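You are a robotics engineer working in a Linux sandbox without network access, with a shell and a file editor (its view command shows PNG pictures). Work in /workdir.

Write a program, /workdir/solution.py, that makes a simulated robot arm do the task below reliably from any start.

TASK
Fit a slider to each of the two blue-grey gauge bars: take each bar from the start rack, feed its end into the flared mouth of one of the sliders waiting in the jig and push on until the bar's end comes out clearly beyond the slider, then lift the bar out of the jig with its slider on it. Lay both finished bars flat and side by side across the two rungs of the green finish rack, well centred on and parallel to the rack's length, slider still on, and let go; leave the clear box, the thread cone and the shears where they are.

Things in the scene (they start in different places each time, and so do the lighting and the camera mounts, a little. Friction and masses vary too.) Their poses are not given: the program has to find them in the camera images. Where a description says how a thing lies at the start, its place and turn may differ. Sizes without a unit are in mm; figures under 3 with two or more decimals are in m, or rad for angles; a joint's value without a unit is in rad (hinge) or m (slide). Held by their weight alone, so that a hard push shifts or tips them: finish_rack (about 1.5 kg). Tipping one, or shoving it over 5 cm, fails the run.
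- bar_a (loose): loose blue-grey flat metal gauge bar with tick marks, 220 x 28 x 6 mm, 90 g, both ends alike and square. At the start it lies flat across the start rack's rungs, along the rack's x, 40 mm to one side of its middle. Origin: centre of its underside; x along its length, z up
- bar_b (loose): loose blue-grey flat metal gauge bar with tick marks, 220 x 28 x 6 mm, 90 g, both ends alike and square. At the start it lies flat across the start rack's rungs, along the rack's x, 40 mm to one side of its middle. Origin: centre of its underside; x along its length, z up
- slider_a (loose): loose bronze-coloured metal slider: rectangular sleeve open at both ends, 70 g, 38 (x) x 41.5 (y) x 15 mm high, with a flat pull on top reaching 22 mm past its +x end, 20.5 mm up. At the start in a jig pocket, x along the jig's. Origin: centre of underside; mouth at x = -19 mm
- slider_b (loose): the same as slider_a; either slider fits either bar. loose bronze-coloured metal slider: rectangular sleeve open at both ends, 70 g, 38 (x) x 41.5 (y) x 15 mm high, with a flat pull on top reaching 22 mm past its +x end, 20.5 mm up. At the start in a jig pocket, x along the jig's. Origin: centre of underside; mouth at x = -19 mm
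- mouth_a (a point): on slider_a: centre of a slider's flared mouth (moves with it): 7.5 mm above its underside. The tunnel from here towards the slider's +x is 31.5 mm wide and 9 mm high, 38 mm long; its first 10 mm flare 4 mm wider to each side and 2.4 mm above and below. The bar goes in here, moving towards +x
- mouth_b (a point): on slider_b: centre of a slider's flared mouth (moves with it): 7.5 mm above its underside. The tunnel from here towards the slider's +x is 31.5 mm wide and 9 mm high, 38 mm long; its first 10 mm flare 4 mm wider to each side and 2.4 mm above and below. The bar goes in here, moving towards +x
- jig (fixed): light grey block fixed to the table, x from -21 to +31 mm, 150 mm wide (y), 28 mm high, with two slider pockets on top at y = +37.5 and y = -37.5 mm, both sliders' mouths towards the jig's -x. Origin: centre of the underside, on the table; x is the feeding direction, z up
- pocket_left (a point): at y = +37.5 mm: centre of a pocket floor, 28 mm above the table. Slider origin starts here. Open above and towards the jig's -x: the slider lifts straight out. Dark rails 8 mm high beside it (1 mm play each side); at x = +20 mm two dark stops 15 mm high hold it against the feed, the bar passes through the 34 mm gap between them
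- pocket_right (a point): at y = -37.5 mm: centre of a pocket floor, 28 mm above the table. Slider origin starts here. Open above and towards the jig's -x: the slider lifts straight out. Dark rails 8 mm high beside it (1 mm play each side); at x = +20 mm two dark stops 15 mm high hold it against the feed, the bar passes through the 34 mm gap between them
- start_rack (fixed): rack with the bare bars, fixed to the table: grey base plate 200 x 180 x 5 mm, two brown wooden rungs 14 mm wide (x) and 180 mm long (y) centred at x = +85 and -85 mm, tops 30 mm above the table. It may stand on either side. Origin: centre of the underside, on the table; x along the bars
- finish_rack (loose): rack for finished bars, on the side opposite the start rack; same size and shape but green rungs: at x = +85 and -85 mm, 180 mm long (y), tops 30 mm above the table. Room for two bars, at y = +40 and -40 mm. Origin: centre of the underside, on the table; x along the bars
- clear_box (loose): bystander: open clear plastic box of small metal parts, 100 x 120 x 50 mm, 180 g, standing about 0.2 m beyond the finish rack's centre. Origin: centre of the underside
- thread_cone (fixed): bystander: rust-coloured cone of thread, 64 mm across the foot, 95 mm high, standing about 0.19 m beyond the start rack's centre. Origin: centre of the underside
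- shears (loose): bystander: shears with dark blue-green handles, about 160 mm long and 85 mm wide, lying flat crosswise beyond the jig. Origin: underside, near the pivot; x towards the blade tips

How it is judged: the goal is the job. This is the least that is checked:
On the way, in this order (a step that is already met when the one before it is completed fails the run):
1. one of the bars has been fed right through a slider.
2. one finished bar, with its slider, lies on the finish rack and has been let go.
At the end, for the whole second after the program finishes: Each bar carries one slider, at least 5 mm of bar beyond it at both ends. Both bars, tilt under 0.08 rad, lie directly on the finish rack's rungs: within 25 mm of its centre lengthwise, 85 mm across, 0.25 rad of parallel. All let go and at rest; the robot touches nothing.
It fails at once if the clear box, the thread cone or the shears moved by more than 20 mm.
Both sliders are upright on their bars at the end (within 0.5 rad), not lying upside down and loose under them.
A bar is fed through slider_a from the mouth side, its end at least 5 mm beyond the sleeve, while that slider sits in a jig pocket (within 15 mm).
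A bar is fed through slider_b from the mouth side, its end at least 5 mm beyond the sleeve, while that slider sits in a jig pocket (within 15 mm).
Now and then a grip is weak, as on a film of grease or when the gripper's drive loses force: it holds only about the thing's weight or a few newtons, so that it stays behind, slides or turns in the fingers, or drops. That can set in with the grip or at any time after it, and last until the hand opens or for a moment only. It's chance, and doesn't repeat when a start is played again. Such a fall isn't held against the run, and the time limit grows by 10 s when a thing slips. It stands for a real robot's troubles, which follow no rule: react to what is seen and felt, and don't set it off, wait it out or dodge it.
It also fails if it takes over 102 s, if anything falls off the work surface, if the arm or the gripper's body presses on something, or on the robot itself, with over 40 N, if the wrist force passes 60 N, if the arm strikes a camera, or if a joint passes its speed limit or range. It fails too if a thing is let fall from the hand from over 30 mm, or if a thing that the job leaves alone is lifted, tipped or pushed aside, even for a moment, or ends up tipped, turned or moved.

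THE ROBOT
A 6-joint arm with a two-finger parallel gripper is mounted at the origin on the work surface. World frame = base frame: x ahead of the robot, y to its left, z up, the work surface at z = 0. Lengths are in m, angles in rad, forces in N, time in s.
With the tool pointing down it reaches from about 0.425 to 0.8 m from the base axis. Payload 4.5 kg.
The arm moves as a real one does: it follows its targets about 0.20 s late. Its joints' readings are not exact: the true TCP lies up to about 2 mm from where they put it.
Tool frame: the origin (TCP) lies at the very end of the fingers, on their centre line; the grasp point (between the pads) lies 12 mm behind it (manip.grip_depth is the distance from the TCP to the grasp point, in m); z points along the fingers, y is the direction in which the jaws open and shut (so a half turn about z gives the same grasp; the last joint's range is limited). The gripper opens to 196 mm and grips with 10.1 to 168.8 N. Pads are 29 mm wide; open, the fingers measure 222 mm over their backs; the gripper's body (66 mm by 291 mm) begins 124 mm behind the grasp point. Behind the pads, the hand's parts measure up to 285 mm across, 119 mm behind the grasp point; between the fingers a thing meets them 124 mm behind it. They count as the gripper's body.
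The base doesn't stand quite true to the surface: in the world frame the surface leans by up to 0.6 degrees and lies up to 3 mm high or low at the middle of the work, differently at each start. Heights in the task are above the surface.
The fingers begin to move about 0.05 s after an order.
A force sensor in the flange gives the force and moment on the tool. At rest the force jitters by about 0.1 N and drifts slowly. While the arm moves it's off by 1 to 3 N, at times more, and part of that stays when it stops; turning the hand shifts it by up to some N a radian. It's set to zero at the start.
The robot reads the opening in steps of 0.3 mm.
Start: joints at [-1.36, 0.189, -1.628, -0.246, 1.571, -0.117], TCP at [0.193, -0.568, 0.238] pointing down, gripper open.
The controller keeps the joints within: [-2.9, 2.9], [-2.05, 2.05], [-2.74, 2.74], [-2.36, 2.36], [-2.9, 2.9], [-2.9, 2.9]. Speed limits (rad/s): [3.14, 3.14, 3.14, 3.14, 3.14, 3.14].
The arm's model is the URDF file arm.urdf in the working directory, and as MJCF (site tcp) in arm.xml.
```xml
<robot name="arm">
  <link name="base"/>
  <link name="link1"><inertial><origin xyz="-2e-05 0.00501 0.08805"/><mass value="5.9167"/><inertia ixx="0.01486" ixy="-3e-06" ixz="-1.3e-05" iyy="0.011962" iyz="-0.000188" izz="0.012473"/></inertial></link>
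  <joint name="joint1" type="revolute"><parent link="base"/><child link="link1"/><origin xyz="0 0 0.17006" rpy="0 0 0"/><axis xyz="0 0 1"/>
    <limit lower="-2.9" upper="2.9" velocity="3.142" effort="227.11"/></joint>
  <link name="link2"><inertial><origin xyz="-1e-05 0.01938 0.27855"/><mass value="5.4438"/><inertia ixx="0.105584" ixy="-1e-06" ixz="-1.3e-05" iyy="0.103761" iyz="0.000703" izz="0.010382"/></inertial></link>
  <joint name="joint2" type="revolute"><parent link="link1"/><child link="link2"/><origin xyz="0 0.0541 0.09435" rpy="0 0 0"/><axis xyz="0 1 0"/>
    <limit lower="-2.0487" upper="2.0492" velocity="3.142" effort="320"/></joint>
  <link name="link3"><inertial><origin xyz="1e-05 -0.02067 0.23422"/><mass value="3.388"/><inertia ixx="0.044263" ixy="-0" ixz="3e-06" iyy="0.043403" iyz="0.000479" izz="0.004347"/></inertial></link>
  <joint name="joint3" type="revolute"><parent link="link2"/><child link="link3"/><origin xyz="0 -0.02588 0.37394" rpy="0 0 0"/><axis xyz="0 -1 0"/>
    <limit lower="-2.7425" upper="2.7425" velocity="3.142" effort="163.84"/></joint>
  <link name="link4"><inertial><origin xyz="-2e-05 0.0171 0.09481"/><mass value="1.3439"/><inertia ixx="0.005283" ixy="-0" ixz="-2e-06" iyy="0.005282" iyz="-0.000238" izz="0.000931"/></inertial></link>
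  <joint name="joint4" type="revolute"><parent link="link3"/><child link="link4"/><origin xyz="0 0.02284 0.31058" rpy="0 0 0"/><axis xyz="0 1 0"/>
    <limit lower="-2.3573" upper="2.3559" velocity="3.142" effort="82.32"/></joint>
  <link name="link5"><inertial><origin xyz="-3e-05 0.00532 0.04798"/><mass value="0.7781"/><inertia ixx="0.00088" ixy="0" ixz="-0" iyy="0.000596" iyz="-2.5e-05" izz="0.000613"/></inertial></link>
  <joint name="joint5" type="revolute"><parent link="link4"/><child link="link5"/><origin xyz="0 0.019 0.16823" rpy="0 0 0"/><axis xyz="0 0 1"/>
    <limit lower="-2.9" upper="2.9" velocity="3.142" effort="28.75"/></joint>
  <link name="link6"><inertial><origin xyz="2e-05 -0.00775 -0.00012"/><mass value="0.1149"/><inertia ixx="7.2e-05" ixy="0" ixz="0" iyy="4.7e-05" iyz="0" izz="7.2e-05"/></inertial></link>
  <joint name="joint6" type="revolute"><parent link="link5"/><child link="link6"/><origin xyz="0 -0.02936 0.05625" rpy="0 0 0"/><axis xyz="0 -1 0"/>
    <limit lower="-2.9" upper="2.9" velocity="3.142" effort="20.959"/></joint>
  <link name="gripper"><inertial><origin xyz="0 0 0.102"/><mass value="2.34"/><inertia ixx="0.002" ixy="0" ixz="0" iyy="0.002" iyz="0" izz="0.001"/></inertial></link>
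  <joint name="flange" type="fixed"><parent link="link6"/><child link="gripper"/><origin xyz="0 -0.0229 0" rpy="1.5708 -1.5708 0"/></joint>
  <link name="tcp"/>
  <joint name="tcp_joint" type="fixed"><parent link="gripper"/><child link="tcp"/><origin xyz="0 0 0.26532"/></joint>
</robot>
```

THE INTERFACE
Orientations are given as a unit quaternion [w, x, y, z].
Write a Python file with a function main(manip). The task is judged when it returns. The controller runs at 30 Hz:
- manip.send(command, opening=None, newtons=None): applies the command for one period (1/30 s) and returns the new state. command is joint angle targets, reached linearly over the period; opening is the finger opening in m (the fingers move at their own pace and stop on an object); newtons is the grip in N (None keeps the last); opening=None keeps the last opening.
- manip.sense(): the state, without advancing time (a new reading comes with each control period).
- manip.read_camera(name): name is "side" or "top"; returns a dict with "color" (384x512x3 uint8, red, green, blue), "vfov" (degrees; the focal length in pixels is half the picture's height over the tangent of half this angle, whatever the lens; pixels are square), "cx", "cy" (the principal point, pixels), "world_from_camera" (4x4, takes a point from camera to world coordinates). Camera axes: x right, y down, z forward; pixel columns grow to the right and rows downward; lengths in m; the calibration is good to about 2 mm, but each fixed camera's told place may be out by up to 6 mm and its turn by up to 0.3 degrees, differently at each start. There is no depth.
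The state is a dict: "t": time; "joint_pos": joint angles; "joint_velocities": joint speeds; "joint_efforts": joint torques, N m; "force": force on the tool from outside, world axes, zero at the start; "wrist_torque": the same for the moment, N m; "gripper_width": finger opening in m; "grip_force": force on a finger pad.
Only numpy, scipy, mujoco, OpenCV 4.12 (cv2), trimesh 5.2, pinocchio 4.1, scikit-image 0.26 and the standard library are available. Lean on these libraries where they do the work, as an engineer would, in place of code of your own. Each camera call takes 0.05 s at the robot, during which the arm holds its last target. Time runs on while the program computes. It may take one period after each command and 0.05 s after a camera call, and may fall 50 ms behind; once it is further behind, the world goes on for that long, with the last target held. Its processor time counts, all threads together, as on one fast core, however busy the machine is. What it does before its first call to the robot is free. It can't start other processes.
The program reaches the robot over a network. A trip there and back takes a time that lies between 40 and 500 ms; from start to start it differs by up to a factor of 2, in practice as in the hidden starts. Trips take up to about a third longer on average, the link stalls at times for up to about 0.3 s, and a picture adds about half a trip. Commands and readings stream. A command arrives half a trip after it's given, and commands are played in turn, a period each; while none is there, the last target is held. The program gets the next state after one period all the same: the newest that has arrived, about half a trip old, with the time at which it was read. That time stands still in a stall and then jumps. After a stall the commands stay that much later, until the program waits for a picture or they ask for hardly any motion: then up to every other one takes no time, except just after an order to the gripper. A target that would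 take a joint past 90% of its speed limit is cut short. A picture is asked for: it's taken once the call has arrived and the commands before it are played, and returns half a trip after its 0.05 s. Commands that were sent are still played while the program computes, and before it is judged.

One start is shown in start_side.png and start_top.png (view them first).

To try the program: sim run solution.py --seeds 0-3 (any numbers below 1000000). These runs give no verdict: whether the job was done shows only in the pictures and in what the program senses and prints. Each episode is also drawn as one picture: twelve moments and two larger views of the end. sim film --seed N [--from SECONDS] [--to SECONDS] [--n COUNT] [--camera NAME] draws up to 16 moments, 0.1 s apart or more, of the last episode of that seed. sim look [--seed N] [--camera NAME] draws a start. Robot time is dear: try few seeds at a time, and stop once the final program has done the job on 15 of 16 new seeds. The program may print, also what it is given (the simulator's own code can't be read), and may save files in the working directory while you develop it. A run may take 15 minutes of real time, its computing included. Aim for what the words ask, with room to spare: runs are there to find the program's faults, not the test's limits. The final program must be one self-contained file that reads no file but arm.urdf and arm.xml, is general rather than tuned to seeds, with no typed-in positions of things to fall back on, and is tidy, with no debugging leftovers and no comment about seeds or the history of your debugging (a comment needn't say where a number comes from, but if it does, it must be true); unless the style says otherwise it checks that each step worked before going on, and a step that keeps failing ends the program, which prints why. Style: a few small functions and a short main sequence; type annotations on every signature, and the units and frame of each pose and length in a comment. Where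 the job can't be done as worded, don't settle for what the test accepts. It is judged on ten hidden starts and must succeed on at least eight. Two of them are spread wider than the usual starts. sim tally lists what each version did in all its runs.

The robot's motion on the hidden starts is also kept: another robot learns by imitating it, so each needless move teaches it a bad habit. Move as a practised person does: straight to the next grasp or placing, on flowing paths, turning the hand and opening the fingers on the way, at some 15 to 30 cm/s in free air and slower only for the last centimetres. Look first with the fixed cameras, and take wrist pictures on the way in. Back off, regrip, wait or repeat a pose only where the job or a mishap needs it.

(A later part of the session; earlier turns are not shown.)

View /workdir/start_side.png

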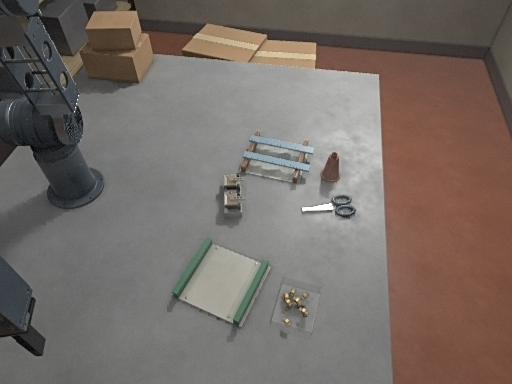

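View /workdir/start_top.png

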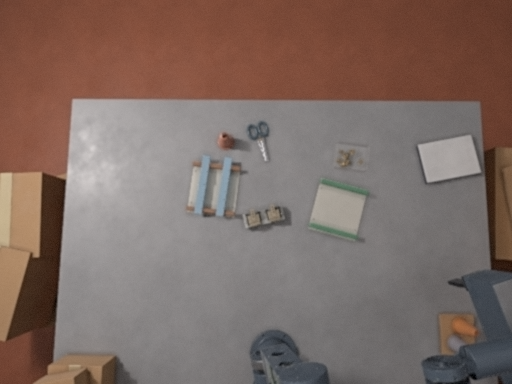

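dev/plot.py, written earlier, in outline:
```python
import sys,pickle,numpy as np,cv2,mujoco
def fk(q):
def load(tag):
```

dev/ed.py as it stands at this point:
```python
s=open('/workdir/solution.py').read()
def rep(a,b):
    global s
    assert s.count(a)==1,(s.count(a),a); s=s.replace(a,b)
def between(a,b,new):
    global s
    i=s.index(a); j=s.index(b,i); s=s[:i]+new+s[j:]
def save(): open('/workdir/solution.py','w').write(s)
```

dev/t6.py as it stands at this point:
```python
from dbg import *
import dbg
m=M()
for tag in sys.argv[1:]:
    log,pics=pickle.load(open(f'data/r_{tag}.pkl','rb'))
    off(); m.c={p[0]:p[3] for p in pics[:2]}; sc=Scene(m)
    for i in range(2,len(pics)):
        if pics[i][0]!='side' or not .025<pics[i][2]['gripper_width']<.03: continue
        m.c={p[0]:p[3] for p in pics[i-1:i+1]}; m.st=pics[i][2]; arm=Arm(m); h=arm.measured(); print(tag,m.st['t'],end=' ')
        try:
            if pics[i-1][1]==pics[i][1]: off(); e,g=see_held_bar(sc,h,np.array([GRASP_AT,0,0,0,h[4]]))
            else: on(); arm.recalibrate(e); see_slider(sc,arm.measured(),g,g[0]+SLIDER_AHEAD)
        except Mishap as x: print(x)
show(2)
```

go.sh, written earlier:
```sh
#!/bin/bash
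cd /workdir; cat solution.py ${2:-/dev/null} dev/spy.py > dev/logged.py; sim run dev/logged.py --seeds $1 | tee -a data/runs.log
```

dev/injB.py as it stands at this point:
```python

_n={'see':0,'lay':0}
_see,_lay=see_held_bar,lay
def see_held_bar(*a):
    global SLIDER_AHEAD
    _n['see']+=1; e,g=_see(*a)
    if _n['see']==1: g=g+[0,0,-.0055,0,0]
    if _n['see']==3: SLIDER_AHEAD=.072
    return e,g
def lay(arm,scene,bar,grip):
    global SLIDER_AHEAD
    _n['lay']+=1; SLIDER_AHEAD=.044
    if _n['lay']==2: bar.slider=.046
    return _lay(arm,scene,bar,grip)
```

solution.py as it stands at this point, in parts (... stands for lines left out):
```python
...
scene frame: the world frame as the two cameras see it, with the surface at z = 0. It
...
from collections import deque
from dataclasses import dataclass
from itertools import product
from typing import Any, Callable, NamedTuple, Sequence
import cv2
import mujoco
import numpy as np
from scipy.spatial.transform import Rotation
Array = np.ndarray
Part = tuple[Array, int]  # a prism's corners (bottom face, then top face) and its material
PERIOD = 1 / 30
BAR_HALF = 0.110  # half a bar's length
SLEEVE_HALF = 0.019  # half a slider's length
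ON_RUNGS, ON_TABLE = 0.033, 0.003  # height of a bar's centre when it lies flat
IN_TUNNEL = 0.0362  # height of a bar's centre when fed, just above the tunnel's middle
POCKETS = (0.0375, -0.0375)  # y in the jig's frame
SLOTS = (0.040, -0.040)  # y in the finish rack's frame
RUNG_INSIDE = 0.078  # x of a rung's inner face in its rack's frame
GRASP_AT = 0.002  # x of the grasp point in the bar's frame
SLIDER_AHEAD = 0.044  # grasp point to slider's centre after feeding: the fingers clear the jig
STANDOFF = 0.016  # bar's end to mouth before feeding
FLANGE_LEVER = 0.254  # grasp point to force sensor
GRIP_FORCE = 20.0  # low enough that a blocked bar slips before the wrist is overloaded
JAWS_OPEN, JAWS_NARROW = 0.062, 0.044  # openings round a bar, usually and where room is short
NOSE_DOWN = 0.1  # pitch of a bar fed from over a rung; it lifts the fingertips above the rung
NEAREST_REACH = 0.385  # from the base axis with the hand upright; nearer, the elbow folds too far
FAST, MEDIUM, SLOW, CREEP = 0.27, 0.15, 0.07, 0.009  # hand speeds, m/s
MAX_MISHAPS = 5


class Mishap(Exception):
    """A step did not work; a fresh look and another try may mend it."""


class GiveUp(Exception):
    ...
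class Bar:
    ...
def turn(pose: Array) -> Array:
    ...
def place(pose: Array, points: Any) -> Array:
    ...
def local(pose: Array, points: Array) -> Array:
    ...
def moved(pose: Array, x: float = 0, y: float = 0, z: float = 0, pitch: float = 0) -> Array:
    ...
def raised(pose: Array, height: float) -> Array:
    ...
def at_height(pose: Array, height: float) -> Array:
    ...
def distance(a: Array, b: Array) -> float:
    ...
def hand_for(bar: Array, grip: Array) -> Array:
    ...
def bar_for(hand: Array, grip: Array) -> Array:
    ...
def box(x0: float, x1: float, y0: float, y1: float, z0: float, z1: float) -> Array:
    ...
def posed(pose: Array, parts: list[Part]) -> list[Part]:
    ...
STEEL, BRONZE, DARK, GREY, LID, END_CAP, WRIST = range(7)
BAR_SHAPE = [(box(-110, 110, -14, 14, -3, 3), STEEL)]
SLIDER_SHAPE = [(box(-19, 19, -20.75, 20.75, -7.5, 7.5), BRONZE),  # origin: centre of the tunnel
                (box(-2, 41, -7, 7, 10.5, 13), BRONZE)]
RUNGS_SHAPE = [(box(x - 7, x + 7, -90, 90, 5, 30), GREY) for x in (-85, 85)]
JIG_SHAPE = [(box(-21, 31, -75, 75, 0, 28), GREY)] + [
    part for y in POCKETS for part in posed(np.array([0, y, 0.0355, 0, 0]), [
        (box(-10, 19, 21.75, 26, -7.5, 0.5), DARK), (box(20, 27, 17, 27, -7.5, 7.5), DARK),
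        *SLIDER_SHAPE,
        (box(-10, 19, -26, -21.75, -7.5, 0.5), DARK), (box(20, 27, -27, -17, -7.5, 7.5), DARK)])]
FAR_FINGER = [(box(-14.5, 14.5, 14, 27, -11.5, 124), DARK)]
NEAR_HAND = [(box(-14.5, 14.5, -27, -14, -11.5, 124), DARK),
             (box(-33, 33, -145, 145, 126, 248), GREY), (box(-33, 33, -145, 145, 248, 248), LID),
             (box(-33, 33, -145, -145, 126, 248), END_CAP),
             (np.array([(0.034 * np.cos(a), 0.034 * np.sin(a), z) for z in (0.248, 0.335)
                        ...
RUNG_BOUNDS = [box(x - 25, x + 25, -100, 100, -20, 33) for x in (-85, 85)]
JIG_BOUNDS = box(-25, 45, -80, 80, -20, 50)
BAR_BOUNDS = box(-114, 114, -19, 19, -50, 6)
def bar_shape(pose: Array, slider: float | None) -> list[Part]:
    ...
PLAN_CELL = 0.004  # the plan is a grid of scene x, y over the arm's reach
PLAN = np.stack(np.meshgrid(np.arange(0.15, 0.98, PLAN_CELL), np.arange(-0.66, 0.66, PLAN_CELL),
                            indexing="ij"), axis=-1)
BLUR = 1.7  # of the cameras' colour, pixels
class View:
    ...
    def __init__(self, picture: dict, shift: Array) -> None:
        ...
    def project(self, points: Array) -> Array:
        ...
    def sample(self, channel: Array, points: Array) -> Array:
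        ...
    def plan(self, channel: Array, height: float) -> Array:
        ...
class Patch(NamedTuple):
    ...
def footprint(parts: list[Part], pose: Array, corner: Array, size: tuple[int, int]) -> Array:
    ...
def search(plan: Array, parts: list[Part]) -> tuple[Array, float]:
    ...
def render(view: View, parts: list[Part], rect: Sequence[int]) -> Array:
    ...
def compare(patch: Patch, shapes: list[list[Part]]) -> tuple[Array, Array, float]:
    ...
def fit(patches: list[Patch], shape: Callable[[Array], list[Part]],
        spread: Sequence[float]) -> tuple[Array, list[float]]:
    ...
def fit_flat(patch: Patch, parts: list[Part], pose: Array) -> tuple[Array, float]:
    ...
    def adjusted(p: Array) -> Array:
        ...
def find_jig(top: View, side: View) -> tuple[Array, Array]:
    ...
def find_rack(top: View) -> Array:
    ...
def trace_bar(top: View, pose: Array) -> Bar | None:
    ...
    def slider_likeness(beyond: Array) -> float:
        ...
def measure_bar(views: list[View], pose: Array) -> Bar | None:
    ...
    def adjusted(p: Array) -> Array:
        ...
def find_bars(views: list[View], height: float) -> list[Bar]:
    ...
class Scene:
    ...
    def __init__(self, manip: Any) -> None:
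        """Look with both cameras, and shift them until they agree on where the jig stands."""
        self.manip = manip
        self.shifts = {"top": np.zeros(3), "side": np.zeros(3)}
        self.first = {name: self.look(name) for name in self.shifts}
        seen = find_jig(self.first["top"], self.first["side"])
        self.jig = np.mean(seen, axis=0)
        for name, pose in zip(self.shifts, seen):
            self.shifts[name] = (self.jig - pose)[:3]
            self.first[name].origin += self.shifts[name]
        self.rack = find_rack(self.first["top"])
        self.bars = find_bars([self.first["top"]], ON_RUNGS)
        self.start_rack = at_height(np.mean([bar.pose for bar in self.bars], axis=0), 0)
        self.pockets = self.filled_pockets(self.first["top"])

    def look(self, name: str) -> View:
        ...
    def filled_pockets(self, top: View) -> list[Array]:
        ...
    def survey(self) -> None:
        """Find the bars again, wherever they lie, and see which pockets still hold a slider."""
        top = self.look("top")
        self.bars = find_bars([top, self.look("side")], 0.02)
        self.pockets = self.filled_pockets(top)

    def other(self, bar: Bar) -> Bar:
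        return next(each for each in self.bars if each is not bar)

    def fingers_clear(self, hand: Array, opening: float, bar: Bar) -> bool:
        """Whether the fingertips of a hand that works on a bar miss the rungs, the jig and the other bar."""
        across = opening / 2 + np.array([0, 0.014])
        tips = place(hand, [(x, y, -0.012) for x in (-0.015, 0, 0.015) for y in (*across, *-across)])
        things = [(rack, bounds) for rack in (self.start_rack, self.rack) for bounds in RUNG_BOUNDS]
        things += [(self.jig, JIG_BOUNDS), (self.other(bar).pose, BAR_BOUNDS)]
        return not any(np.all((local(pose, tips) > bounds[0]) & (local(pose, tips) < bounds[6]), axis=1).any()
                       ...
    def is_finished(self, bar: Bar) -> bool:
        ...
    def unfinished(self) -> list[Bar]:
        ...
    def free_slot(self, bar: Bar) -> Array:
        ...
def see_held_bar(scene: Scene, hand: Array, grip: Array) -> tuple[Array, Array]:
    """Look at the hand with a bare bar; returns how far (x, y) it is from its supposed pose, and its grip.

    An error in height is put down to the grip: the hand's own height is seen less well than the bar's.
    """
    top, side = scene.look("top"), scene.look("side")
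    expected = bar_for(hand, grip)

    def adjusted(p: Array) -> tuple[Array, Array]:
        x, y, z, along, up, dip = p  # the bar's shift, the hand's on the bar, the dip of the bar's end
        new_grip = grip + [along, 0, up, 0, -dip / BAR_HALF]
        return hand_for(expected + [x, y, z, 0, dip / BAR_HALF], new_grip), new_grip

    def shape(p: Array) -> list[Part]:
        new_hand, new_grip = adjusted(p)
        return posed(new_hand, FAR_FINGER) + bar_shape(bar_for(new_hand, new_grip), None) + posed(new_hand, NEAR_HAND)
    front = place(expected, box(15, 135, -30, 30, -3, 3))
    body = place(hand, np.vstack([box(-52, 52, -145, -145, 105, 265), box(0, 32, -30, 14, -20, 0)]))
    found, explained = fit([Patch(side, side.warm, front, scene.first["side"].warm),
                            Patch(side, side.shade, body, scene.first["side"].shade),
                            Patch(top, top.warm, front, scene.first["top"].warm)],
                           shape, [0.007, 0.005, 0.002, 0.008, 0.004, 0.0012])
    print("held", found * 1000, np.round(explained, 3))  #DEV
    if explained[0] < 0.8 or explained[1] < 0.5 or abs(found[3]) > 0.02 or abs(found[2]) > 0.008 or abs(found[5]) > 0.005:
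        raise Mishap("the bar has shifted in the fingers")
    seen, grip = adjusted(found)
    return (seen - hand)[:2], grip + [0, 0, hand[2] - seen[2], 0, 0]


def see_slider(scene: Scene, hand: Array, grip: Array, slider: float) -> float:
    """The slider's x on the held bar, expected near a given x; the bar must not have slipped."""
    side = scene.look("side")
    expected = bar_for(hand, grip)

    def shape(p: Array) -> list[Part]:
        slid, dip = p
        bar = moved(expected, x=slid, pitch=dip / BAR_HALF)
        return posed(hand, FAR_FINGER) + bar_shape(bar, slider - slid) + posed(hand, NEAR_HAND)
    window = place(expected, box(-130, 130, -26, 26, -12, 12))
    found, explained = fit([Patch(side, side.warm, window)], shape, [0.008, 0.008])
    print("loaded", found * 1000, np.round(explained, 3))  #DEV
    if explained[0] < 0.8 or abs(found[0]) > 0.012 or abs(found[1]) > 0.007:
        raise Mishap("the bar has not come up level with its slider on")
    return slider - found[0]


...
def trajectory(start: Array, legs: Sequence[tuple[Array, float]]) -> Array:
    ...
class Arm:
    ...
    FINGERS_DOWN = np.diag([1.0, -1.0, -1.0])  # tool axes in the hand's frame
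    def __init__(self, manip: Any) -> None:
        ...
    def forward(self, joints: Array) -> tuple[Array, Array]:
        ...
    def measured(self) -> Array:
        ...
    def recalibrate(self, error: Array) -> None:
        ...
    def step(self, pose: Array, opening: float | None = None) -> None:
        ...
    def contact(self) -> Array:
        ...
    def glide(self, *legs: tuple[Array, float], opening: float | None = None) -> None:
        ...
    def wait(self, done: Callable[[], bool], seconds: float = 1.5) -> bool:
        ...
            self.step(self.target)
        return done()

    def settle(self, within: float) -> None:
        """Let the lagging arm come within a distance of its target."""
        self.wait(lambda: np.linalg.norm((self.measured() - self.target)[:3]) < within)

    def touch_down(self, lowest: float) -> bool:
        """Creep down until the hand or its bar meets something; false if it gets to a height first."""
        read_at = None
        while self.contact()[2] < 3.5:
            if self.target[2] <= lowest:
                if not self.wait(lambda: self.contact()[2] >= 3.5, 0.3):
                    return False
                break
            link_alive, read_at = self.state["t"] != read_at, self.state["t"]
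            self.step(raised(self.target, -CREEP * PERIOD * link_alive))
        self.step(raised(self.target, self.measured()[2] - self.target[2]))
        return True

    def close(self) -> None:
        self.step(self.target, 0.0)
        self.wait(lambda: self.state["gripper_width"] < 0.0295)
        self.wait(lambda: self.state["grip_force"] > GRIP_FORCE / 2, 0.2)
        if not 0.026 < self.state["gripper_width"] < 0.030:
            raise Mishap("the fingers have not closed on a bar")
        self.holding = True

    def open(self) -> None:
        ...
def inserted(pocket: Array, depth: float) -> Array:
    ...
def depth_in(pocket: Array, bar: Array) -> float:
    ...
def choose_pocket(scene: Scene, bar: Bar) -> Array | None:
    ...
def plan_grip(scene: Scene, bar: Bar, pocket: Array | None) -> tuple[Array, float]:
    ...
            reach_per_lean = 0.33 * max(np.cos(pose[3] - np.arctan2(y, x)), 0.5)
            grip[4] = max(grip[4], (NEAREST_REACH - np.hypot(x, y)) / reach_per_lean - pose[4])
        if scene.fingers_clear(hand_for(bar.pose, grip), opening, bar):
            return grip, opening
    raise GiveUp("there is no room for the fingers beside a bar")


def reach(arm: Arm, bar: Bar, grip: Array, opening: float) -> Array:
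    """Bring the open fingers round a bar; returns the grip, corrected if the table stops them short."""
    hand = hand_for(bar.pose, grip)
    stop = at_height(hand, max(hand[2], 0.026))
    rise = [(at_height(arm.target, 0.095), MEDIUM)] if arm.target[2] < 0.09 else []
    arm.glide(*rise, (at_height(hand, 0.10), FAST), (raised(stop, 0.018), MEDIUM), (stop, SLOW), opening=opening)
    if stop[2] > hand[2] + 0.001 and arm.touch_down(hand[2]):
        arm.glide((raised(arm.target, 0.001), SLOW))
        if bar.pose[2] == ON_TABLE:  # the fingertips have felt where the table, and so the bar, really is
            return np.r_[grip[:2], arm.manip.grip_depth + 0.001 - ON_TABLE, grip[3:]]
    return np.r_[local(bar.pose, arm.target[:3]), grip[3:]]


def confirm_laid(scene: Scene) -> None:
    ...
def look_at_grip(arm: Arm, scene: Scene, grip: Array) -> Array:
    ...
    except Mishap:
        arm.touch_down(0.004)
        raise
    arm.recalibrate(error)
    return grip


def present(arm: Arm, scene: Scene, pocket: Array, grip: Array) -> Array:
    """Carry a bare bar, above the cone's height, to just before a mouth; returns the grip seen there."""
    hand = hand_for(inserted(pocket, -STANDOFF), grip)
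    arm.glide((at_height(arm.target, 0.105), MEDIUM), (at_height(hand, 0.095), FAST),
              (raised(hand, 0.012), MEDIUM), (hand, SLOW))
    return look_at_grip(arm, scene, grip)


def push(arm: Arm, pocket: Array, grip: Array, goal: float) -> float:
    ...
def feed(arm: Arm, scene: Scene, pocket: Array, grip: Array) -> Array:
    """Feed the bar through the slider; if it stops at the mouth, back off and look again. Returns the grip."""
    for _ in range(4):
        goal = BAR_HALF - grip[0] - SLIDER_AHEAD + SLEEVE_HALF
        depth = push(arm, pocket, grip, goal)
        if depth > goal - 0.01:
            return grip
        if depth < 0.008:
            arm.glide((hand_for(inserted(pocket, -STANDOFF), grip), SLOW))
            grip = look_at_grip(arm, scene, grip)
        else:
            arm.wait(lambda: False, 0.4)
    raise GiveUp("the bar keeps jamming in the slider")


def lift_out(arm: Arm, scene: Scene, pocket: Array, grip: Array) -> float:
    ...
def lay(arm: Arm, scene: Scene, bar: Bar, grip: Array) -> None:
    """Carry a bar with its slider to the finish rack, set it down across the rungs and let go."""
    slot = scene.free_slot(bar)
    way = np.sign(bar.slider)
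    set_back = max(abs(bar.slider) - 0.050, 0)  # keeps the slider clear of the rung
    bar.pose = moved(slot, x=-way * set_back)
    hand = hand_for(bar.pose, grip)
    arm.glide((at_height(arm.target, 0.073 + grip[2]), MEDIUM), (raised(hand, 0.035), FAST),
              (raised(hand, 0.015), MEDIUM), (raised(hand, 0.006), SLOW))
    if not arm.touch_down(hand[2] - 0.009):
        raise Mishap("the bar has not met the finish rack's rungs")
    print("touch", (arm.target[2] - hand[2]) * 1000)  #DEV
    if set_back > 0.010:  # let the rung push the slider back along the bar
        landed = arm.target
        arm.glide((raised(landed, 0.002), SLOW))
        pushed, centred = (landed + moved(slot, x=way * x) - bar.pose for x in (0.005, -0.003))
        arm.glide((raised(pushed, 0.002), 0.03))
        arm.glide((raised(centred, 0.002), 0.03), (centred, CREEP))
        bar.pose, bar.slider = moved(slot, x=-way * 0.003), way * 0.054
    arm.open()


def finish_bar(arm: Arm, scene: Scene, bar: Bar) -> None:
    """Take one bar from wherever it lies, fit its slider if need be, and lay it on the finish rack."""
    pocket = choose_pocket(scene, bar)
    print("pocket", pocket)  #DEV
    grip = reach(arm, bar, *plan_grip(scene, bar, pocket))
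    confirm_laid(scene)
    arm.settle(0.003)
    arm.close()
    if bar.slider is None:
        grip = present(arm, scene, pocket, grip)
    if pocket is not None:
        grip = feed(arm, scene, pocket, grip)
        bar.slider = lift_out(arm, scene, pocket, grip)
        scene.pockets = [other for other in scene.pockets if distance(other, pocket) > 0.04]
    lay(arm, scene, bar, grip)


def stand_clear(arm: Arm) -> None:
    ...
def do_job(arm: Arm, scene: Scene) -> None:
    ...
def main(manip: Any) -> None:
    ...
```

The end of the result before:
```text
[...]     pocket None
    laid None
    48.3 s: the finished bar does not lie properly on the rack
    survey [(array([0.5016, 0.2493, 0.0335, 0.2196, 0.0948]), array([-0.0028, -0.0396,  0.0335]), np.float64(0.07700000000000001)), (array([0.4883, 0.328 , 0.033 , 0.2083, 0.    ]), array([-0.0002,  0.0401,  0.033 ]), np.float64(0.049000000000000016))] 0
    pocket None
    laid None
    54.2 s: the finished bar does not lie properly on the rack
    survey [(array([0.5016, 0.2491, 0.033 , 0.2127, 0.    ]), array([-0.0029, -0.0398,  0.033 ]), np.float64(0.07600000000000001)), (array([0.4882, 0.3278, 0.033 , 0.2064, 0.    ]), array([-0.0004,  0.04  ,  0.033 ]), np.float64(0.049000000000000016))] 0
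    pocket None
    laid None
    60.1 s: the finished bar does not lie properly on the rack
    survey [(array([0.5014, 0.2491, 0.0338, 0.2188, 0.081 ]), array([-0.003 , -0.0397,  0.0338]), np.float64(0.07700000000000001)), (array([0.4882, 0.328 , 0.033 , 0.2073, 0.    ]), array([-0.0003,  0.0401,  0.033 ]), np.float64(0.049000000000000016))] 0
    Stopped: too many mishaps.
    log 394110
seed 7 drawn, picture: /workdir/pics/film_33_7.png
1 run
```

```bash
cd /workdir/dev; python - <<'E'
from plot import *
np.set_printoptions(precision=2,suppress=True,linewidth=200)
D,p=load('413203')
for i in range(len(D['t']))[-16:]: print(D['t'][i].round(3),(D['cmd'][i,2]*1e3).round(2),(D['pos'][i,:3]*1e3),D['force'][i].round(1),D['wrist_torque'][i].round(2),D['grip_force'][i])
D,p=load('405292')
for i in np.flatnonzero((D['t']>14.35)&(D['t']<14.9)): print(D['t'][i].round(3),(D['cmd'][i,2]*1e3).round(2),(D['pos'][i,:3]*1e3),D['force'][i].round(1),D['wrist_torque'][i].round(2))
E
```

```text
11.5 16.5 [ 538.83 -138.78   19.29] [ 4.7 -0.3 -0.4] [-0.01 -0.12  0.04] 19.983332455158234
11.533 16.2 [ 538.82 -138.76   18.98] [ 4.2 -0.2 -0.7] [ 0.   -0.13  0.03] 19.983869791030884
11.567 15.9 [ 538.83 -138.77   18.68] [ 4.3 -0.4 -0.7] [ 0.01 -0.14  0.04] 19.9835667014122
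11.592 15.6 [ 538.83 -138.75   18.45] [ 4.3 -0.5 -0.5] [-0.01 -0.13  0.04] 19.984095990657806
11.625 15.3 [ 538.83 -138.75   18.16] [ 4.6 -0.4 -0.8] [ 0.   -0.13  0.03] 19.98342365026474
11.667 15.0 [ 538.83 -138.77   17.79] [ 5.1 -0.  -1.1] [-0.   -0.16  0.03] 19.98346120119095
11.7 14.7 [ 538.83 -138.75   17.49] [ 4.9 -0.4 -1. ] [-0.02 -0.14  0.06] 19.98283177614212
11.733 14.4 [ 538.82 -138.76   17.18] [ 5.4 -0.4 -0.7] [-0.01 -0.16  0.05] 19.98341202735901
11.758 14.1 [ 538.81 -138.75   16.93] [ 5.1 -0.3 -0.7] [-0.01 -0.15  0.04] 19.983744621276855
11.8 13.8 [ 538.81 -138.76   16.57] [ 5.3 -0.3 -0.3] [-0.   -0.15  0.04] 19.983507692813873
11.833 13.5 [ 538.84 -138.77   16.29] [ 5.  -0.6 -0.6] [-0.02 -0.14  0.03] 19.983257353305817
11.867 13.2 [ 538.83 -138.75   15.98] [ 5.1 -0.7 -0.6] [-0.02 -0.16  0.05] 19.982944428920746
11.9 12.9 [ 538.81 -138.75   15.67] [ 4.9 -0.9 -0.2] [-0.03 -0.16  0.05] 19.983694553375244
11.933 12.6 [ 538.87 -138.76   15.51] [-7.5  4.2 18.3] [ 1.28  3.63 -0.02] 29.329023733735085
11.967 15.51 [ 538.89 -138.8    15.5 ] [-13.9   6.5  28.1] [ 1.98  5.5  -0.02] 34.22653608606197
11.992 15.51 [ 538.89 -138.78   15.48] [-18.2   8.1  34.6] [ 2.47  6.8  -0.02] 37.426974268164486
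14.383 35.99 [ 427.89 -337.75   38.58] [ 0.7  0.3 -0.9] [ 0.09  0.35 -0.  ]
14.417 35.69 [ 427.87 -337.76   38.28] [ 0.9  0.4 -0.7] [0.09 0.37 0.  ]
14.45 35.39 [ 427.87 -337.74   37.97] [ 1.   0.4 -0.4] [0.08 0.35 0.01]
14.483 35.09 [ 427.87 -337.75   37.67] [ 0.9  0.2 -0.5] [ 0.1   0.37 -0.01]
14.517 34.79 [ 427.87 -337.74   37.36] [ 1.3  0.1 -0.5] [ 0.09  0.36 -0.  ]
14.55 34.49 [ 427.88 -337.78   37.1 ] [ 1.3 -0.2  0.3] [ 0.13  0.42 -0.01]
14.583 34.19 [ 427.92 -337.82   36.87] [-0.6  1.7  6.3] [0.51 0.71 0.02]
14.617 36.87 [ 428.13 -338.04   36.88] [0.6 1.6 5.8] [0.37 0.55 0.03]
14.65 36.87 [ 428.33 -338.23   36.88] [-0.1  2.3  9.4] [0.51 0.6  0.04]
14.683 36.87 [ 428.5  -338.42   36.83] [-0.5  2.4 12.2] [0.64 0.69 0.06]
14.717 36.87 [ 428.68 -338.63   36.84] [-0.5  3.  13.9] [0.71 0.72 0.05]
14.75 36.87 [ 428.77 -338.73   36.86] [-0.   2.6 12.1] [0.64 0.65 0.03]
14.783 36.87 [ 428.65 -338.61   36.7 ] [1.2 0.7 0.6] [0.07 0.32 0.  ]
14.817 36.87 [ 428.4  -338.36   36.4 ] [1.1 0.9 1.3] [0.07 0.29 0.01]
14.85 36.89 [ 428.18 -338.12   36.11] [0.9 1.  1.5] [0.07 0.28 0.02]
14.883 36.94 [ 427.99 -337.91   35.88] [0.9 1.7 1.2] [ 0.08  0.3  -0.  ]
```

```bash
cd /workdir/dev; python - <<'E'
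from ed import *
rep("FAST, MEDIUM, SLOW, CREEP = 0.27, 0.15, 0.07, 0.009  # hand speeds, m/s\n","""FAST, MEDIUM, SLOW = 0.27, 0.15, 0.07  # hand speeds, m/s
BAR_CREEP, FINGER_CREEP = 0.009, 0.0025  # speeds for meeting a surface; bare fingertips meet it harder
""")
between("    def touch_down(","    def close(",'''    def touch_down(self, lowest: float, speed: float, rebound: float = 0) -> bool:
        """Creep down until something is met, then aim a rebound above that; false if a height comes first."""
        read_at = None
        while self.contact()[2] < 3.5:
            if self.target[2] <= lowest:
                if not self.wait(lambda: self.contact()[2] >= 3.5, 0.3):
                    return False
                break
            link_alive, read_at = self.state["t"] != read_at, self.state["t"]
            self.step(raised(self.target, -speed * PERIOD * link_alive))
        self.step(at_height(self.target, self.measured()[2] + rebound))
        return True

''')
between("def reach(","def present(",'''def reach(arm: Arm, scene: Scene, bar: Bar, grip: Array, opening: float) -> Array:
    """Bring the open fingers round a bar; returns the grip, corrected if the table stops them short."""
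    hand = hand_for(bar.pose, grip)
    tips_below = arm.manip.grip_depth + 0.0145 * abs(hand[4])  # of the grasp point
    by_a_plate = min(distance(hand, scene.rack), distance(hand, scene.start_rack)) < 0.16
    stop = at_height(hand, max(hand[2], tips_below + 0.008 + 0.005 * by_a_plate))
    rise = [(at_height(arm.target, 0.095), MEDIUM)] if arm.target[2] < 0.09 else []
    arm.glide(*rise, (at_height(hand, 0.10), FAST), (raised(stop, 0.018), MEDIUM), (stop, SLOW), opening=opening)
    if stop[2] > hand[2] + 0.001 and arm.touch_down(hand[2], FINGER_CREEP, rebound=0.0012):
        return np.r_[local(bar.pose, at_height(hand, tips_below + 0.0012)[:3]), grip[3:]]
    return grip


def look_at_grip(arm: Arm, scene: Scene, pocket: Array, grip: Array) -> Array:
    """Measure hand and bar before the mouth; returns the grip. A bar that has slipped is put down."""
    arm.settle(0.0015)
    try:
        error, grip = see_held_bar(scene, arm.target, grip)
    except Mishap:
        if pocket[4] == 0:  # else it is just above a rung already
            arm.glide((at_height(arm.target, 0.021), SLOW))
            arm.settle(0.002)
        raise
    arm.recalibrate(error)
    return grip


''')
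import ed
ed.s=ed.s.replace("look_at_grip(arm, scene, grip)","look_at_grip(arm, scene, pocket, grip)")
rep("reach(arm, bar, *plan","reach(arm, scene, bar, *plan")
rep("    confirm_laid(scene)\n","    scene.check_last_laid()\n")
rep("arm.touch_down(hand[2] - 0.009)","arm.touch_down(hand[2] - 0.009, BAR_CREEP)"); rep("(centred, CREEP)","(centred, BAR_CREEP)")
rep('''way * 0.054
    arm.open()
''','''way * 0.054
    arm.open()
    scene.last_laid = bar
''')
rep('''        self.pockets = self.filled_pockets(self.first["top"])
''','''        self.pockets = self.filled_pockets(self.first["top"])
        self.last_laid: Bar | None = None  # let go on the finish rack and not yet looked at
''')
rep('''        self.pockets = self.filled_pockets(top)
''','''        self.pockets = self.filled_pockets(top)
        self.last_laid = None

    def check_last_laid(self) -> None:
        """Once the arm has left the finish rack, see that the bar just let go there lies properly."""
        if self.last_laid is not None:
            seen = measure_bar([self.look("top")], self.last_laid.pose)
            print("laid", seen and (local(self.rack, seen.pose[:3]), seen.slider))  #DEV
            if seen is None or not self.is_finished(seen):
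                raise Mishap("the finished bar does not lie properly on the rack")
            self.last_laid = None
''')
save()
E
cd ..; T="$(ls data/r_*.pkl | cut -c8-13)"; python dev/t6.py $T | grep held > /tmp/a.txt; cp solution.py /tmp/sol_a.py
cd dev; python - <<'E'
from ed import *
rep('''    front = place(expected, box(15, 135, -30, 30, -3, 3))
''','''    whole, front = (place(expected, box(tail, 135, -30, 30, -3, 3)) for tail in (-130, 15))
''')
rep("Patch(side, side.warm, front,","Patch(side, side.warm, whole,"); rep("0.004, 0.0012])","0.004, 0.003])")
save()
E
cd ..; python dev/t6.py $T | grep held > /tmp/b.txt; paste /tmp/a.txt /tmp/b.txt | python -c "
import sys,re,numpy as np
np.set_printoptions(precision=1,suppress=True,linewidth=200,sign=' ',formatter={'float':lambda x:'%5.1f'%x})
for l in sys.stdin:
    a,b=[np.array([float(x) for x in re.findall(r'-?\d+\.\d*',p.split('held')[1])]) for p in l.split('\t')]
    print(l[:12],a[:6],'%.2f'%a[6],b[:6],'%.2f %.2f %.2f'%tuple(b[6:9]),'tip z %.1f %.1f'%(a[2]-a[5],b[2]-b[5]))
"
```

```text
394110 7.45  [ -0.4   0.7   0.4  -1.1   4.2   0.1] 0.99 [ -0.7   0.6   0.2  -0.0   4.4  -0.2] 0.97 0.94 0.99 tip z 0.3 0.4
394110 10.04 [ -1.5   0.8   1.8  -0.1   0.3  -1.1] 0.99 [ -1.7   0.7  -0.1   1.0   2.0  -4.1] 0.98 0.92 0.98 tip z 2.9 3.9
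394110 24.41 [ -1.7   0.9  -1.0   0.4   3.1   0.0] 0.99 [ -1.9   0.9  -1.3   1.3   2.9  -0.1] 0.98 0.94 0.99 tip z -1.0 -1.2
402442 8.208 [  0.9  -5.3   1.4   2.9   4.8   0.2] 0.99 [  3.3  -5.0   0.9   0.6   4.8  -0.5] 0.84 0.80 0.98 tip z 1.2 1.4
402442 23.11 [  5.0  -4.4   1.6  -1.7   6.0   0.4] 0.99 [  5.8  -4.3   1.5  -3.2   6.3   0.2] 0.97 0.81 0.99 tip z 1.2 1.3
403875 8.775 [ -0.2  -1.1   0.7  -1.5   3.6   0.1] 0.99 [ -0.1  -1.0   0.5  -2.1   3.9   0.1] 0.99 0.79 0.97 tip z 0.6 0.4
403875 23.84 [ -3.0  -3.0  -3.7   2.0   7.4   2.0] 0.97 [ -2.2  -1.4  -3.2  -0.1   6.2   7.8] 0.96 0.79 0.96 tip z -5.7 -11.1
405292 8.791 [  0.2   1.0  -6.7  -4.1  10.7   2.8] 0.97 [ -0.2   0.8  -3.7  -4.4   7.9  11.6] 0.99 0.94 0.99 tip z -9.6 -15.3
405292 22.91 [ -2.2   0.1   0.9  -1.2   1.2   0.1] 0.99 [ -2.1   0.1   0.8  -1.6   1.9   0.1] 0.99 0.89 0.99 tip z 0.8 0.7
412780 10.14 [  0.7   2.6   2.4   6.5  -1.7  -0.2] 0.99 [  0.6   2.5   1.8   6.4  -1.0  -1.3] 0.97 0.89 0.99 tip z 2.6 3.1
412780 25.96 [  4.7   2.2   4.5   2.4  -3.5  -0.9] 0.99 [  4.7   2.1   4.1   2.2  -3.2  -1.9] 0.98 0.87 0.99 tip z 5.4 6.0
414050 7.191 [ -0.9   0.3   0.8  -1.3   4.6   0.6] 1.00 [  0.8   0.6   0.9  -3.5   4.3   1.1] 0.98 0.87 0.99 tip z 0.2 -0.2
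414050 21.05 [ -0.1   1.2  -1.1  -2.6   5.7   1.0] 1.00 [  0.4   1.4  -0.8  -3.0   4.5   1.6] 0.98 0.89 0.99 tip z -2.1 -2.4
414273 7.725 [ -1.2  -5.5   0.3   5.9  10.4   0.7] 0.99 [  0.4  -5.3  -0.2   4.3  10.7   0.2] 0.98 0.94 0.98 tip z -0.4 -0.4
414273 23.32 [  0.2  -2.7   5.0   4.1   3.4  -0.6] 0.99 [  1.4  -2.4   4.2   2.8   3.8  -1.6] 0.98 0.89 0.97 tip z 5.7 5.9
415510 7.3 h [ -1.8   2.8   2.3  -0.1   4.8   0.4] 0.99 [ -0.4   3.2   2.4  -2.0   4.4   1.1] 0.98 0.86 0.98 tip z 2.0 1.3
415510 23.26 [ -1.2   3.7   1.8  -1.0   5.3   0.2] 0.99 [ -0.5   3.9   2.4  -1.5   3.5   1.8] 0.98 0.85 0.99 tip z 1.6 0.7
418088 10.02 [ -0.1   1.8  -5.3   2.3   7.5   2.8] 0.98 [  0.4   1.7  -2.5   1.4   4.6   9.2] 0.98 0.97 0.99 tip z -8.1 -11.8
418088 31.86 [  3.1   2.3   2.3  -1.2  -3.7  -0.3] 0.99 [  3.4   2.4   2.4  -1.6  -3.9  -0.1] 0.98 0.92 0.99 tip z 2.7 2.5
421584 9.433 [  2.3   3.6   2.4  -3.2  -1.1  -0.5] 0.99 [  1.8   3.4   3.6  -2.1  -2.3   1.1] 0.99 0.93 0.99 tip z 2.9 2.4
421584 23.67 [  2.1   3.3   0.7  -3.5   1.6   0.0] 0.98 [  1.3   2.9   1.4  -2.1   0.9   1.0] 0.98 0.94 0.99 tip z 0.7 0.4
423706 7.358 [ -0.6   3.0   1.6   1.2  -3.1  -0.4] 0.99 [ -0.6   3.0   1.6   0.6  -2.1  -0.5] 0.98 0.77 0.99 tip z 2.0 2.1
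423706 22.03 [  0.6   3.1   1.7   0.2  -3.6  -0.4] 0.99 [  0.2   3.1   1.5  -0.1  -2.3  -0.9] 0.98 0.83 0.99 tip z 2.1 2.4
424915 7.3 h [  0.1  -1.3   2.0  -3.7   3.0   0.2] 0.99 [  0.4  -1.0   2.8  -4.6   2.3   1.4] 0.97 0.90 0.99 tip z 1.8 1.4
424915 22.05 [ -3.7  -1.6  -1.5   0.7   5.9   1.1] 0.91 [ -2.4  -1.1   0.6  -1.0   4.7   7.3] 0.78 0.89 0.99 tip z -2.7 -6.8
440678 10.23 [ -0.1  -3.6   0.6   2.4   7.0   0.2] 0.96 [ -0.1  -3.7   0.9   2.9   7.2   1.2] 0.95 0.84 0.98 tip z 0.4 -0.3
440678 24.95 [  2.7  -3.7   0.6  -0.8   4.9   0.2] 0.97 [  2.5  -3.6   0.8  -0.3   4.7   0.8] 0.96 0.88 0.98 tip z 0.4 -0.0
450299 9.508 [  0.2   6.3   1.0  -0.5  -0.3  -0.0] 0.98 [  0.3   6.2   0.5  -0.7   0.7  -0.8] 0.97 0.85 0.99 tip z 1.0 1.2
450299 24.96 [  0.5   6.4   1.3  -0.4   0.9  -0.1] 0.98 [  0.3   6.3   1.1  -0.0   1.9  -0.6] 0.97 0.84 0.98 tip z 1.4 1.7
450961 15.26 [ -2.9   2.1   1.6   6.1   2.8  -0.2] 0.93 [ -2.8   2.1   1.8   5.9   2.5  -0.3] 0.92 0.88 0.98 tip z 1.9 2.1
450961 29.40 [ -0.9   1.5   2.3   4.7   1.8  -0.3] 0.93 [ -0.7   1.5   1.9   4.6   2.4  -1.3] 0.92 0.89 0.96 tip z 2.6 3.2
```

```bash
cd /workdir/dev; python - <<'E'
from ed import *
rep('''    whole, front = (place(expected, box(tail, 135, -30, 30, -3, 3)) for tail in (-130, 15))
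''','''    front, rear = (place(expected, box(x0, x1, -30, 30, -3, 3)) for x0, x1 in ((15, 135), (-90, -15)))
''')
rep("Patch(side, side.warm, whole,","Patch(side, side.warm, front,"); rep("0.004, 0.003])","0.004, 0.002])")
rep('''                            Patch(top, top.warm, front''','''                            Patch(side, side.warm, rear, scene.first["side"].warm),
                            Patch(top, top.warm, front''')
save()
E
cd ..; T="$(ls data/r_*.pkl | cut -c8-13)"; python dev/t6.py $T | grep held > /tmp/b.txt; paste /tmp/a.txt /tmp/b.txt | python -c "
import sys,re,numpy as np
np.set_printoptions(precision=1,suppress=True,linewidth=200,sign=' ',formatter={'float':lambda x:'%5.1f'%x})
for l in sys.stdin:
    a,b=[np.array([float(x) for x in re.findall(r'-?\d+\.\d*',p.split('held')[1])]) for p in l.split('\t')]
    print(l[:12],a[:6],'%.2f'%a[6],b[:6],'%.2f %.2f %.2f'%tuple(b[6:9]),'tip z %.1f %.1f'%(a[2]-a[5],b[2]-b[5]))
"
```

```text
394110 7.45  [ -0.4   0.7   0.4  -1.1   4.2   0.1] 0.99 [ -0.4   0.7   0.1  -0.6   4.4  -0.4] 0.99 0.94 0.99 tip z 0.3 0.4
394110 10.04 [ -1.5   0.8   1.8  -0.1   0.3  -1.1] 0.99 [ -1.5   0.5   0.1   0.5   1.7  -4.0] 0.99 0.92 0.99 tip z 2.9 4.2
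394110 24.41 [ -1.7   0.9  -1.0   0.4   3.1   0.0] 0.99 [ -1.7   0.9  -1.2   1.0   3.4  -0.2] 0.99 0.94 0.99 tip z -1.0 -1.0
402442 8.208 [  0.9  -5.3   1.4   2.9   4.8   0.2] 0.99 [  1.0  -5.5   0.9   3.1   5.6  -1.0] 0.99 0.80 0.89 tip z 1.2 1.9
402442 23.11 [  5.0  -4.4   1.6  -1.7   6.0   0.4] 0.99 [  5.0  -4.4   1.7  -1.5   6.1   0.5] 0.99 0.81 0.88 tip z 1.2 1.1
403875 8.775 [ -0.2  -1.1   0.7  -1.5   3.6   0.1] 0.99 [ -0.2  -1.1   0.7  -1.7   3.4   0.0] 0.99 0.79 0.97 tip z 0.6 0.7
403875 23.84 [ -3.0  -3.0  -3.7   2.0   7.4   2.0] 0.97 [ -2.8  -2.5  -3.0   1.0   6.5   5.8] 0.99 0.79 0.96 tip z -5.7 -8.8
405292 8.791 [  0.2   1.0  -6.7  -4.1  10.7   2.8] 0.97 [ -0.3   0.8  -5.2  -4.0   8.7   8.0] 0.99 0.94 0.94 tip z -9.6 -13.3
405292 22.91 [ -2.2   0.1   0.9  -1.2   1.2   0.1] 0.99 [ -2.3   0.0   0.8  -1.2   1.5  -0.0] 0.99 0.89 0.99 tip z 0.8 0.8
412780 10.14 [  0.7   2.6   2.4   6.5  -1.7  -0.2] 0.99 [  0.7   2.5   2.4   6.5  -1.4  -0.4] 0.99 0.89 0.56 tip z 2.6 2.8
412780 25.96 [  4.7   2.2   4.5   2.4  -3.5  -0.9] 0.99 [  4.7   2.2   4.2   2.5  -3.0  -1.6] 0.99 0.87 0.65 tip z 5.4 5.8
414050 7.191 [ -0.9   0.3   0.8  -1.3   4.6   0.6] 1.00 [ -0.8   0.3   1.0  -1.1   4.3   1.0] 0.99 0.87 0.88 tip z 0.2 -0.1
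414050 21.05 [ -0.1   1.2  -1.1  -2.6   5.7   1.0] 1.00 [ -0.1   1.2  -0.8  -2.6   4.5   1.5] 1.00 0.89 0.34 tip z -2.1 -2.3
414273 7.725 [ -1.2  -5.5   0.3   5.9  10.4   0.7] 0.99 [ -1.3  -5.4   0.5   6.0  10.2   1.3] 0.99 0.94 0.90 tip z -0.4 -0.8
414273 23.32 [  0.2  -2.7   5.0   4.1   3.4  -0.6] 0.99 [  0.1  -2.6   4.8   4.3   3.4  -0.9] 0.99 0.89 0.80 tip z 5.7 5.7
415510 7.3 h [ -1.8   2.8   2.3  -0.1   4.8   0.4] 0.99 [ -1.7   3.0   2.7   0.2   4.0   1.2] 0.99 0.86 0.90 tip z 2.0 1.5
415510 23.26 [ -1.2   3.7   1.8  -1.0   5.3   0.2] 0.99 [ -1.1   3.8   1.8  -0.8   2.8   0.4] 0.99 0.84 0.94 tip z 1.6 1.4
418088 10.02 [ -0.1   1.8  -5.3   2.3   7.5   2.8] 0.98 [  0.1   1.7  -3.8   1.9   6.5   6.6] 0.99 0.97 0.60 tip z -8.1 -10.4
418088 31.86 [  3.1   2.3   2.3  -1.2  -3.7  -0.3] 0.99 [  3.1   2.3   2.1  -1.2  -3.9  -0.6] 0.99 0.92 0.65 tip z 2.7 2.7
421584 9.433 [  2.3   3.6   2.4  -3.2  -1.1  -0.5] 0.99 [  2.2   3.6   3.6  -2.9  -2.4   1.0] 0.99 0.93 0.99 tip z 2.9 2.6
421584 23.67 [  2.1   3.3   0.7  -3.5   1.6   0.0] 0.98 [  2.2   3.3   1.5  -3.3   1.0   1.1] 0.99 0.94 0.99 tip z 0.7 0.4
423706 7.358 [ -0.6   3.0   1.6   1.2  -3.1  -0.4] 0.99 [ -0.6   3.0   1.7   1.4  -1.2  -0.6] 0.99 0.77 0.90 tip z 2.0 2.2
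423706 22.03 [  0.6   3.1   1.7   0.2  -3.6  -0.4] 0.99 [  0.5   3.1   1.6   0.5  -2.1  -0.6] 0.99 0.84 0.92 tip z 2.1 2.3
424915 7.3 h [  0.1  -1.3   2.0  -3.7   3.0   0.2] 0.99 [  0.0  -1.1   2.7  -3.5   2.2   1.3] 0.99 0.90 0.98 tip z 1.8 1.4
424915 22.05 [ -3.7  -1.6  -1.5   0.7   5.9   1.1] 0.91 [ -3.2  -1.3   0.3  -0.2   4.6   4.9] 0.93 0.89 0.91 tip z -2.7 -4.6
440678 10.23 [ -0.1  -3.6   0.6   2.4   7.0   0.2] 0.96 [ -0.1  -3.6   0.9   2.4   6.5   0.8] 0.96 0.84 0.27 tip z 0.4 0.1
440678 24.95 [  2.7  -3.7   0.6  -0.8   4.9   0.2] 0.97 [  2.6  -3.6   0.7  -0.6   4.9   0.5] 0.97 0.88 0.56 tip z 0.4 0.2
450299 9.508 [  0.2   6.3   1.0  -0.5  -0.3  -0.0] 0.98 [  0.4   6.3   1.1  -0.9   0.6   0.1] 0.98 0.85 0.79 tip z 1.0 1.0
450299 24.96 [  0.5   6.4   1.3  -0.4   0.9  -0.1] 0.98 [  0.3   6.4   1.6  -0.3   2.1   0.1] 0.98 0.84 0.82 tip z 1.4 1.5
450961 15.26 [ -2.9   2.1   1.6   6.1   2.8  -0.2] 0.93 [ -2.9   2.1   1.5   6.1   3.1  -0.5] 0.93 0.88 0.76 tip z 1.9 2.0
450961 29.40 [ -0.9   1.5   2.3   4.7   1.8  -0.3] 0.93 [ -1.0   1.4   2.4   4.6   2.0  -0.5] 0.93 0.89 0.67 tip z 2.6 2.9
```

```bash
cd /workdir/dev; python - <<'E'
from ed import *
between("def see_held_bar(","def see_held_bar(",'''def shows_bar(view: View, pose: Array) -> bool:
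    """Whether some of the outer half of a bar at a pose shows in a view, light and blue."""
    spots = place(pose, [[(way * x, 0, 0.003) for x in np.arange(0.055, 0.106, 0.005) for way in (-1, 1)]])
    print("shows", np.sum((view.sample(view.warm, spots) < -0.07) & (view.sample(view.bright, spots) > 0.65)), end=" ")  #DEV
    return np.sum((view.sample(view.warm, spots) < -0.07) & (view.sample(view.bright, spots) > 0.65)) >= 3


''')
between("    if explained[0] < 0.8 or explained[1]","    return (seen - hand)",'''    seen, grip = adjusted(found)
    if (min(explained[:2]) < 0.5 or not shows_bar(side, bar_for(seen, grip))
            or grip[0] > 0.025 or abs(found[5]) > 0.008):
        raise Mishap("the bar has slipped in the fingers")
''')
rep('''    if explained[0] < 0.8 or abs(found[0]) > 0.012 or abs(found[1]) > 0.007:
''','''    if explained[0] < 0.6 or not shows_bar(side, expected) or abs(found[0]) > 0.012 or abs(found[1]) > 0.008:
''')
between("def look_at_grip(","def push(",'''def line_up(arm: Arm, scene: Scene, pocket: Array, grip: Array) -> Array:
    """Measure hand and bar before the mouth, again after a large correction; returns the grip.

    A bar that has slipped too far, or keeps slipping, is lowered to the table to be taken anew.
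    """
    try:
        for _ in range(3):
            arm.settle(0.0015)
            error, grip = see_held_bar(scene, arm.target, grip)
            arm.recalibrate(error)
            bar = bar_for(arm.target, grip)
            if abs(place(bar, [BAR_HALF, 0, 0])[2] - pocket[2]) < 0.0045 and abs(bar[4] - pocket[4]) < 0.03:
                return grip
            arm.glide((hand_for(inserted(pocket, -STANDOFF), grip), SLOW))
        raise Mishap("the bar keeps slipping in the fingers")
    except Mishap:
        if pocket[4] == 0:  # else it is just above a rung already
            arm.glide((at_height(arm.target, 0.021), SLOW))
            arm.settle(0.002)
        raise


def present(arm: Arm, scene: Scene, pocket: Array, grip: Array) -> Array:
    """Carry a bare bar, above the cone's height, to just before a mouth; returns the grip seen there."""
    hand = hand_for(inserted(pocket, -STANDOFF), grip)
    arm.glide((at_height(arm.target, 0.105), MEDIUM), (at_height(hand, 0.095), FAST),
              (raised(hand, 0.012), MEDIUM), (hand, SLOW))
    return line_up(arm, scene, pocket, grip)


''')
rep("look_at_grip","line_up")
save()
E
cd ..; T="$(ls data/r_*.pkl | cut -c8-13)"; python dev/t6.py $T | grep -o "shows [0-9]*" | sort | uniq -c | sort -k3 -n | tr '\n' ';'; echo
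dev/go.sh 4 dev/injA.py | cut -c1-260; sed -i "s/if _n\['see'\]==1: g=g+\[0,0,-.0055,0,0\]/pass/; s/_n\['see'\]==3/_n['see']==2/" dev/injB.py;  dev/go.sh 7 dev/injB.py | cut -c1-260
```

```text
      5 shows 3;      7 shows 4;      1 shows 5;      3 shows 9;     17 shows 11;      4 shows 12;      4 shows 13;      7 shows 14;      6 shows 15;      1 shows 16;      1 shows 18;      2 shows 19;      1 shows 20;      1 shows 21;      2 shows 22;
seed 4: ran (65.28 s, 0.82 s of it while the program computed)
  peaks (forces smoothed over 0.04 s; joint_speed as a share of its limit): {'wrist_N': 20.46, 'joint_speed': 0.23}
  printed:
    pocket [ 0.6806 -0.1203  0.0362  0.1293  0.    ]
    10.3 s: staged: bare bar set down
    survey [(array([ 0.5531,  0.3332,  0.033 , -0.2206,  0.    ]), array([-0.072 ,  0.6731,  0.033 ]), None), (array([ 0.5317, -0.138 ,  0.003 ,  0.1361,  0.    ]), array([0.0003, 0.2069, 0.003 ]), None)] 2
    pocket [ 0.6806 -0.1203  0.0362  0.1293  0.    ]
    held [ 0.9933  0.8995 -1.4851 -4.6017  0.4676  2.6188] [0.99  0.894 0.952 0.994]
    shows 15 give [0. 0. 0.]
    loaded [-0.218  -0.8373] [0.957]
    shows 14 touch 2.237290570444486
    pocket [ 0.671  -0.0459  0.0362  0.1293  0.    ]
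    laid (array([ 0.0011, -0.0392,  0.033 ]), np.float64(0.04200000000000001))
    33.6 s: the bar has slipped out of the fingers
    survey [(array([ 0.5521,  0.3323,  0.033 , -0.2316,  0.    ]), array([-0.0728,  0.6719,  0.033 ]), None), (array([ 0.4832, -0.3798,  0.033 , -0.1967,  0.    ]), array([ 0.0007, -0.0397,  0.033 ]), np.float64(0.04400000000000001))] 1
    pocket [ 0.671  -0.0459  0.0362  0.1293  0.    ]
    held [-1.7999 -0.4405 -0.1162  1.352   0.8266  0.6939] [0.991 0.884 0.991 0.988]
    shows 18 give [0. 0. 0.]
    loaded [-0.1701  0.901 ] [0.962]
    shows 14 49.0 s: staged: finished bar left on the table
    survey [(array([ 0.5065, -0.104 ,  0.0053,  0.4341, -0.0136]), array([-0.0311,  0.2352,  0.0053]), np.float64(0.04600000000000001)), (array([ 0.4828, -0.3802,  0.033 , -0.2036,  0.    ]), array([ 0.0005, -0.0401,  0.033 ]), np.float64(0.04400000000000001))
    pocket None
    touch 3.381685463949777
    survey [(array([ 0.4986, -0.3008,  0.033 , -0.2021,  0.    ]), array([0.0002, 0.0408, 0.033 ]), np.float64(0.04999999999999999)), (array([ 0.4831, -0.3794,  0.033 , -0.1952,  0.    ]), array([ 0.0006, -0.0393,  0.033 ]), np.float64(0.04400000000000001))] 0
    Both bars lie on the finish rack with their sliders on.
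    log 413203
seed 4 drawn, picture: /workdir/pics/film_34_4.png
1 run
seed 7: ran (43.83 s, 0.63 s of it while the program computed)
  peaks (forces smoothed over 0.04 s; joint_speed as a share of its limit): {'wrist_N': 23.88, 'joint_speed': 0.2}
  printed:
    pocket [0.6174 0.0225 0.0362 0.2161 0.    ]
    held [-0.0831  0.0098 -3.526  -0.8793  7.0899 -0.2158] [0.991 0.93  0.991 0.985]
    shows 22 give [0. 0. 0.]
    loaded [-0.1486  0.4528] [0.952]
    shows 15 touch 3.8183921600872113
    pocket [ 0.6335 -0.0508  0.0362  0.2161  0.    ]
    laid (array([0.0016, 0.0415, 0.033 ]), np.float64(0.04600000000000001))
    held [ 0.0639  0.8602 -2.6713  0.2217  4.7752  0.0538] [0.991 0.933 0.99  0.986]
    shows 21 give [0. 0. 0.]
    loaded [-0.421   2.4479] [0.954]
    shows 11 touch 8.51775492495825
    survey [(array([0.4999, 0.2485, 0.033 , 0.2044, 0.    ]), array([-0.0047, -0.04  ,  0.033 ]), np.float64(0.07800000000000001)), (array([0.4887, 0.3286, 0.033 , 0.2064, 0.    ]), array([0.0004, 0.0406, 0.033 ]), np.float64(0.048000000000000015))] 0
    pocket None
    touch -1.2489805833161352
    survey [(array([0.4887, 0.3287, 0.033 , 0.2068, 0.    ]), array([0.0004, 0.0408, 0.033 ]), np.float64(0.048000000000000015)), (array([0.5038, 0.2489, 0.033 , 0.2061, 0.    ]), array([-0.0008, -0.0404,  0.033 ]), np.float64(0.05199999999999999))] 0
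    Both bars lie on the finish rack with their sliders on.
    log 394110
seed 7 drawn, picture: /workdir/pics/film_35_7.png
1 run
```

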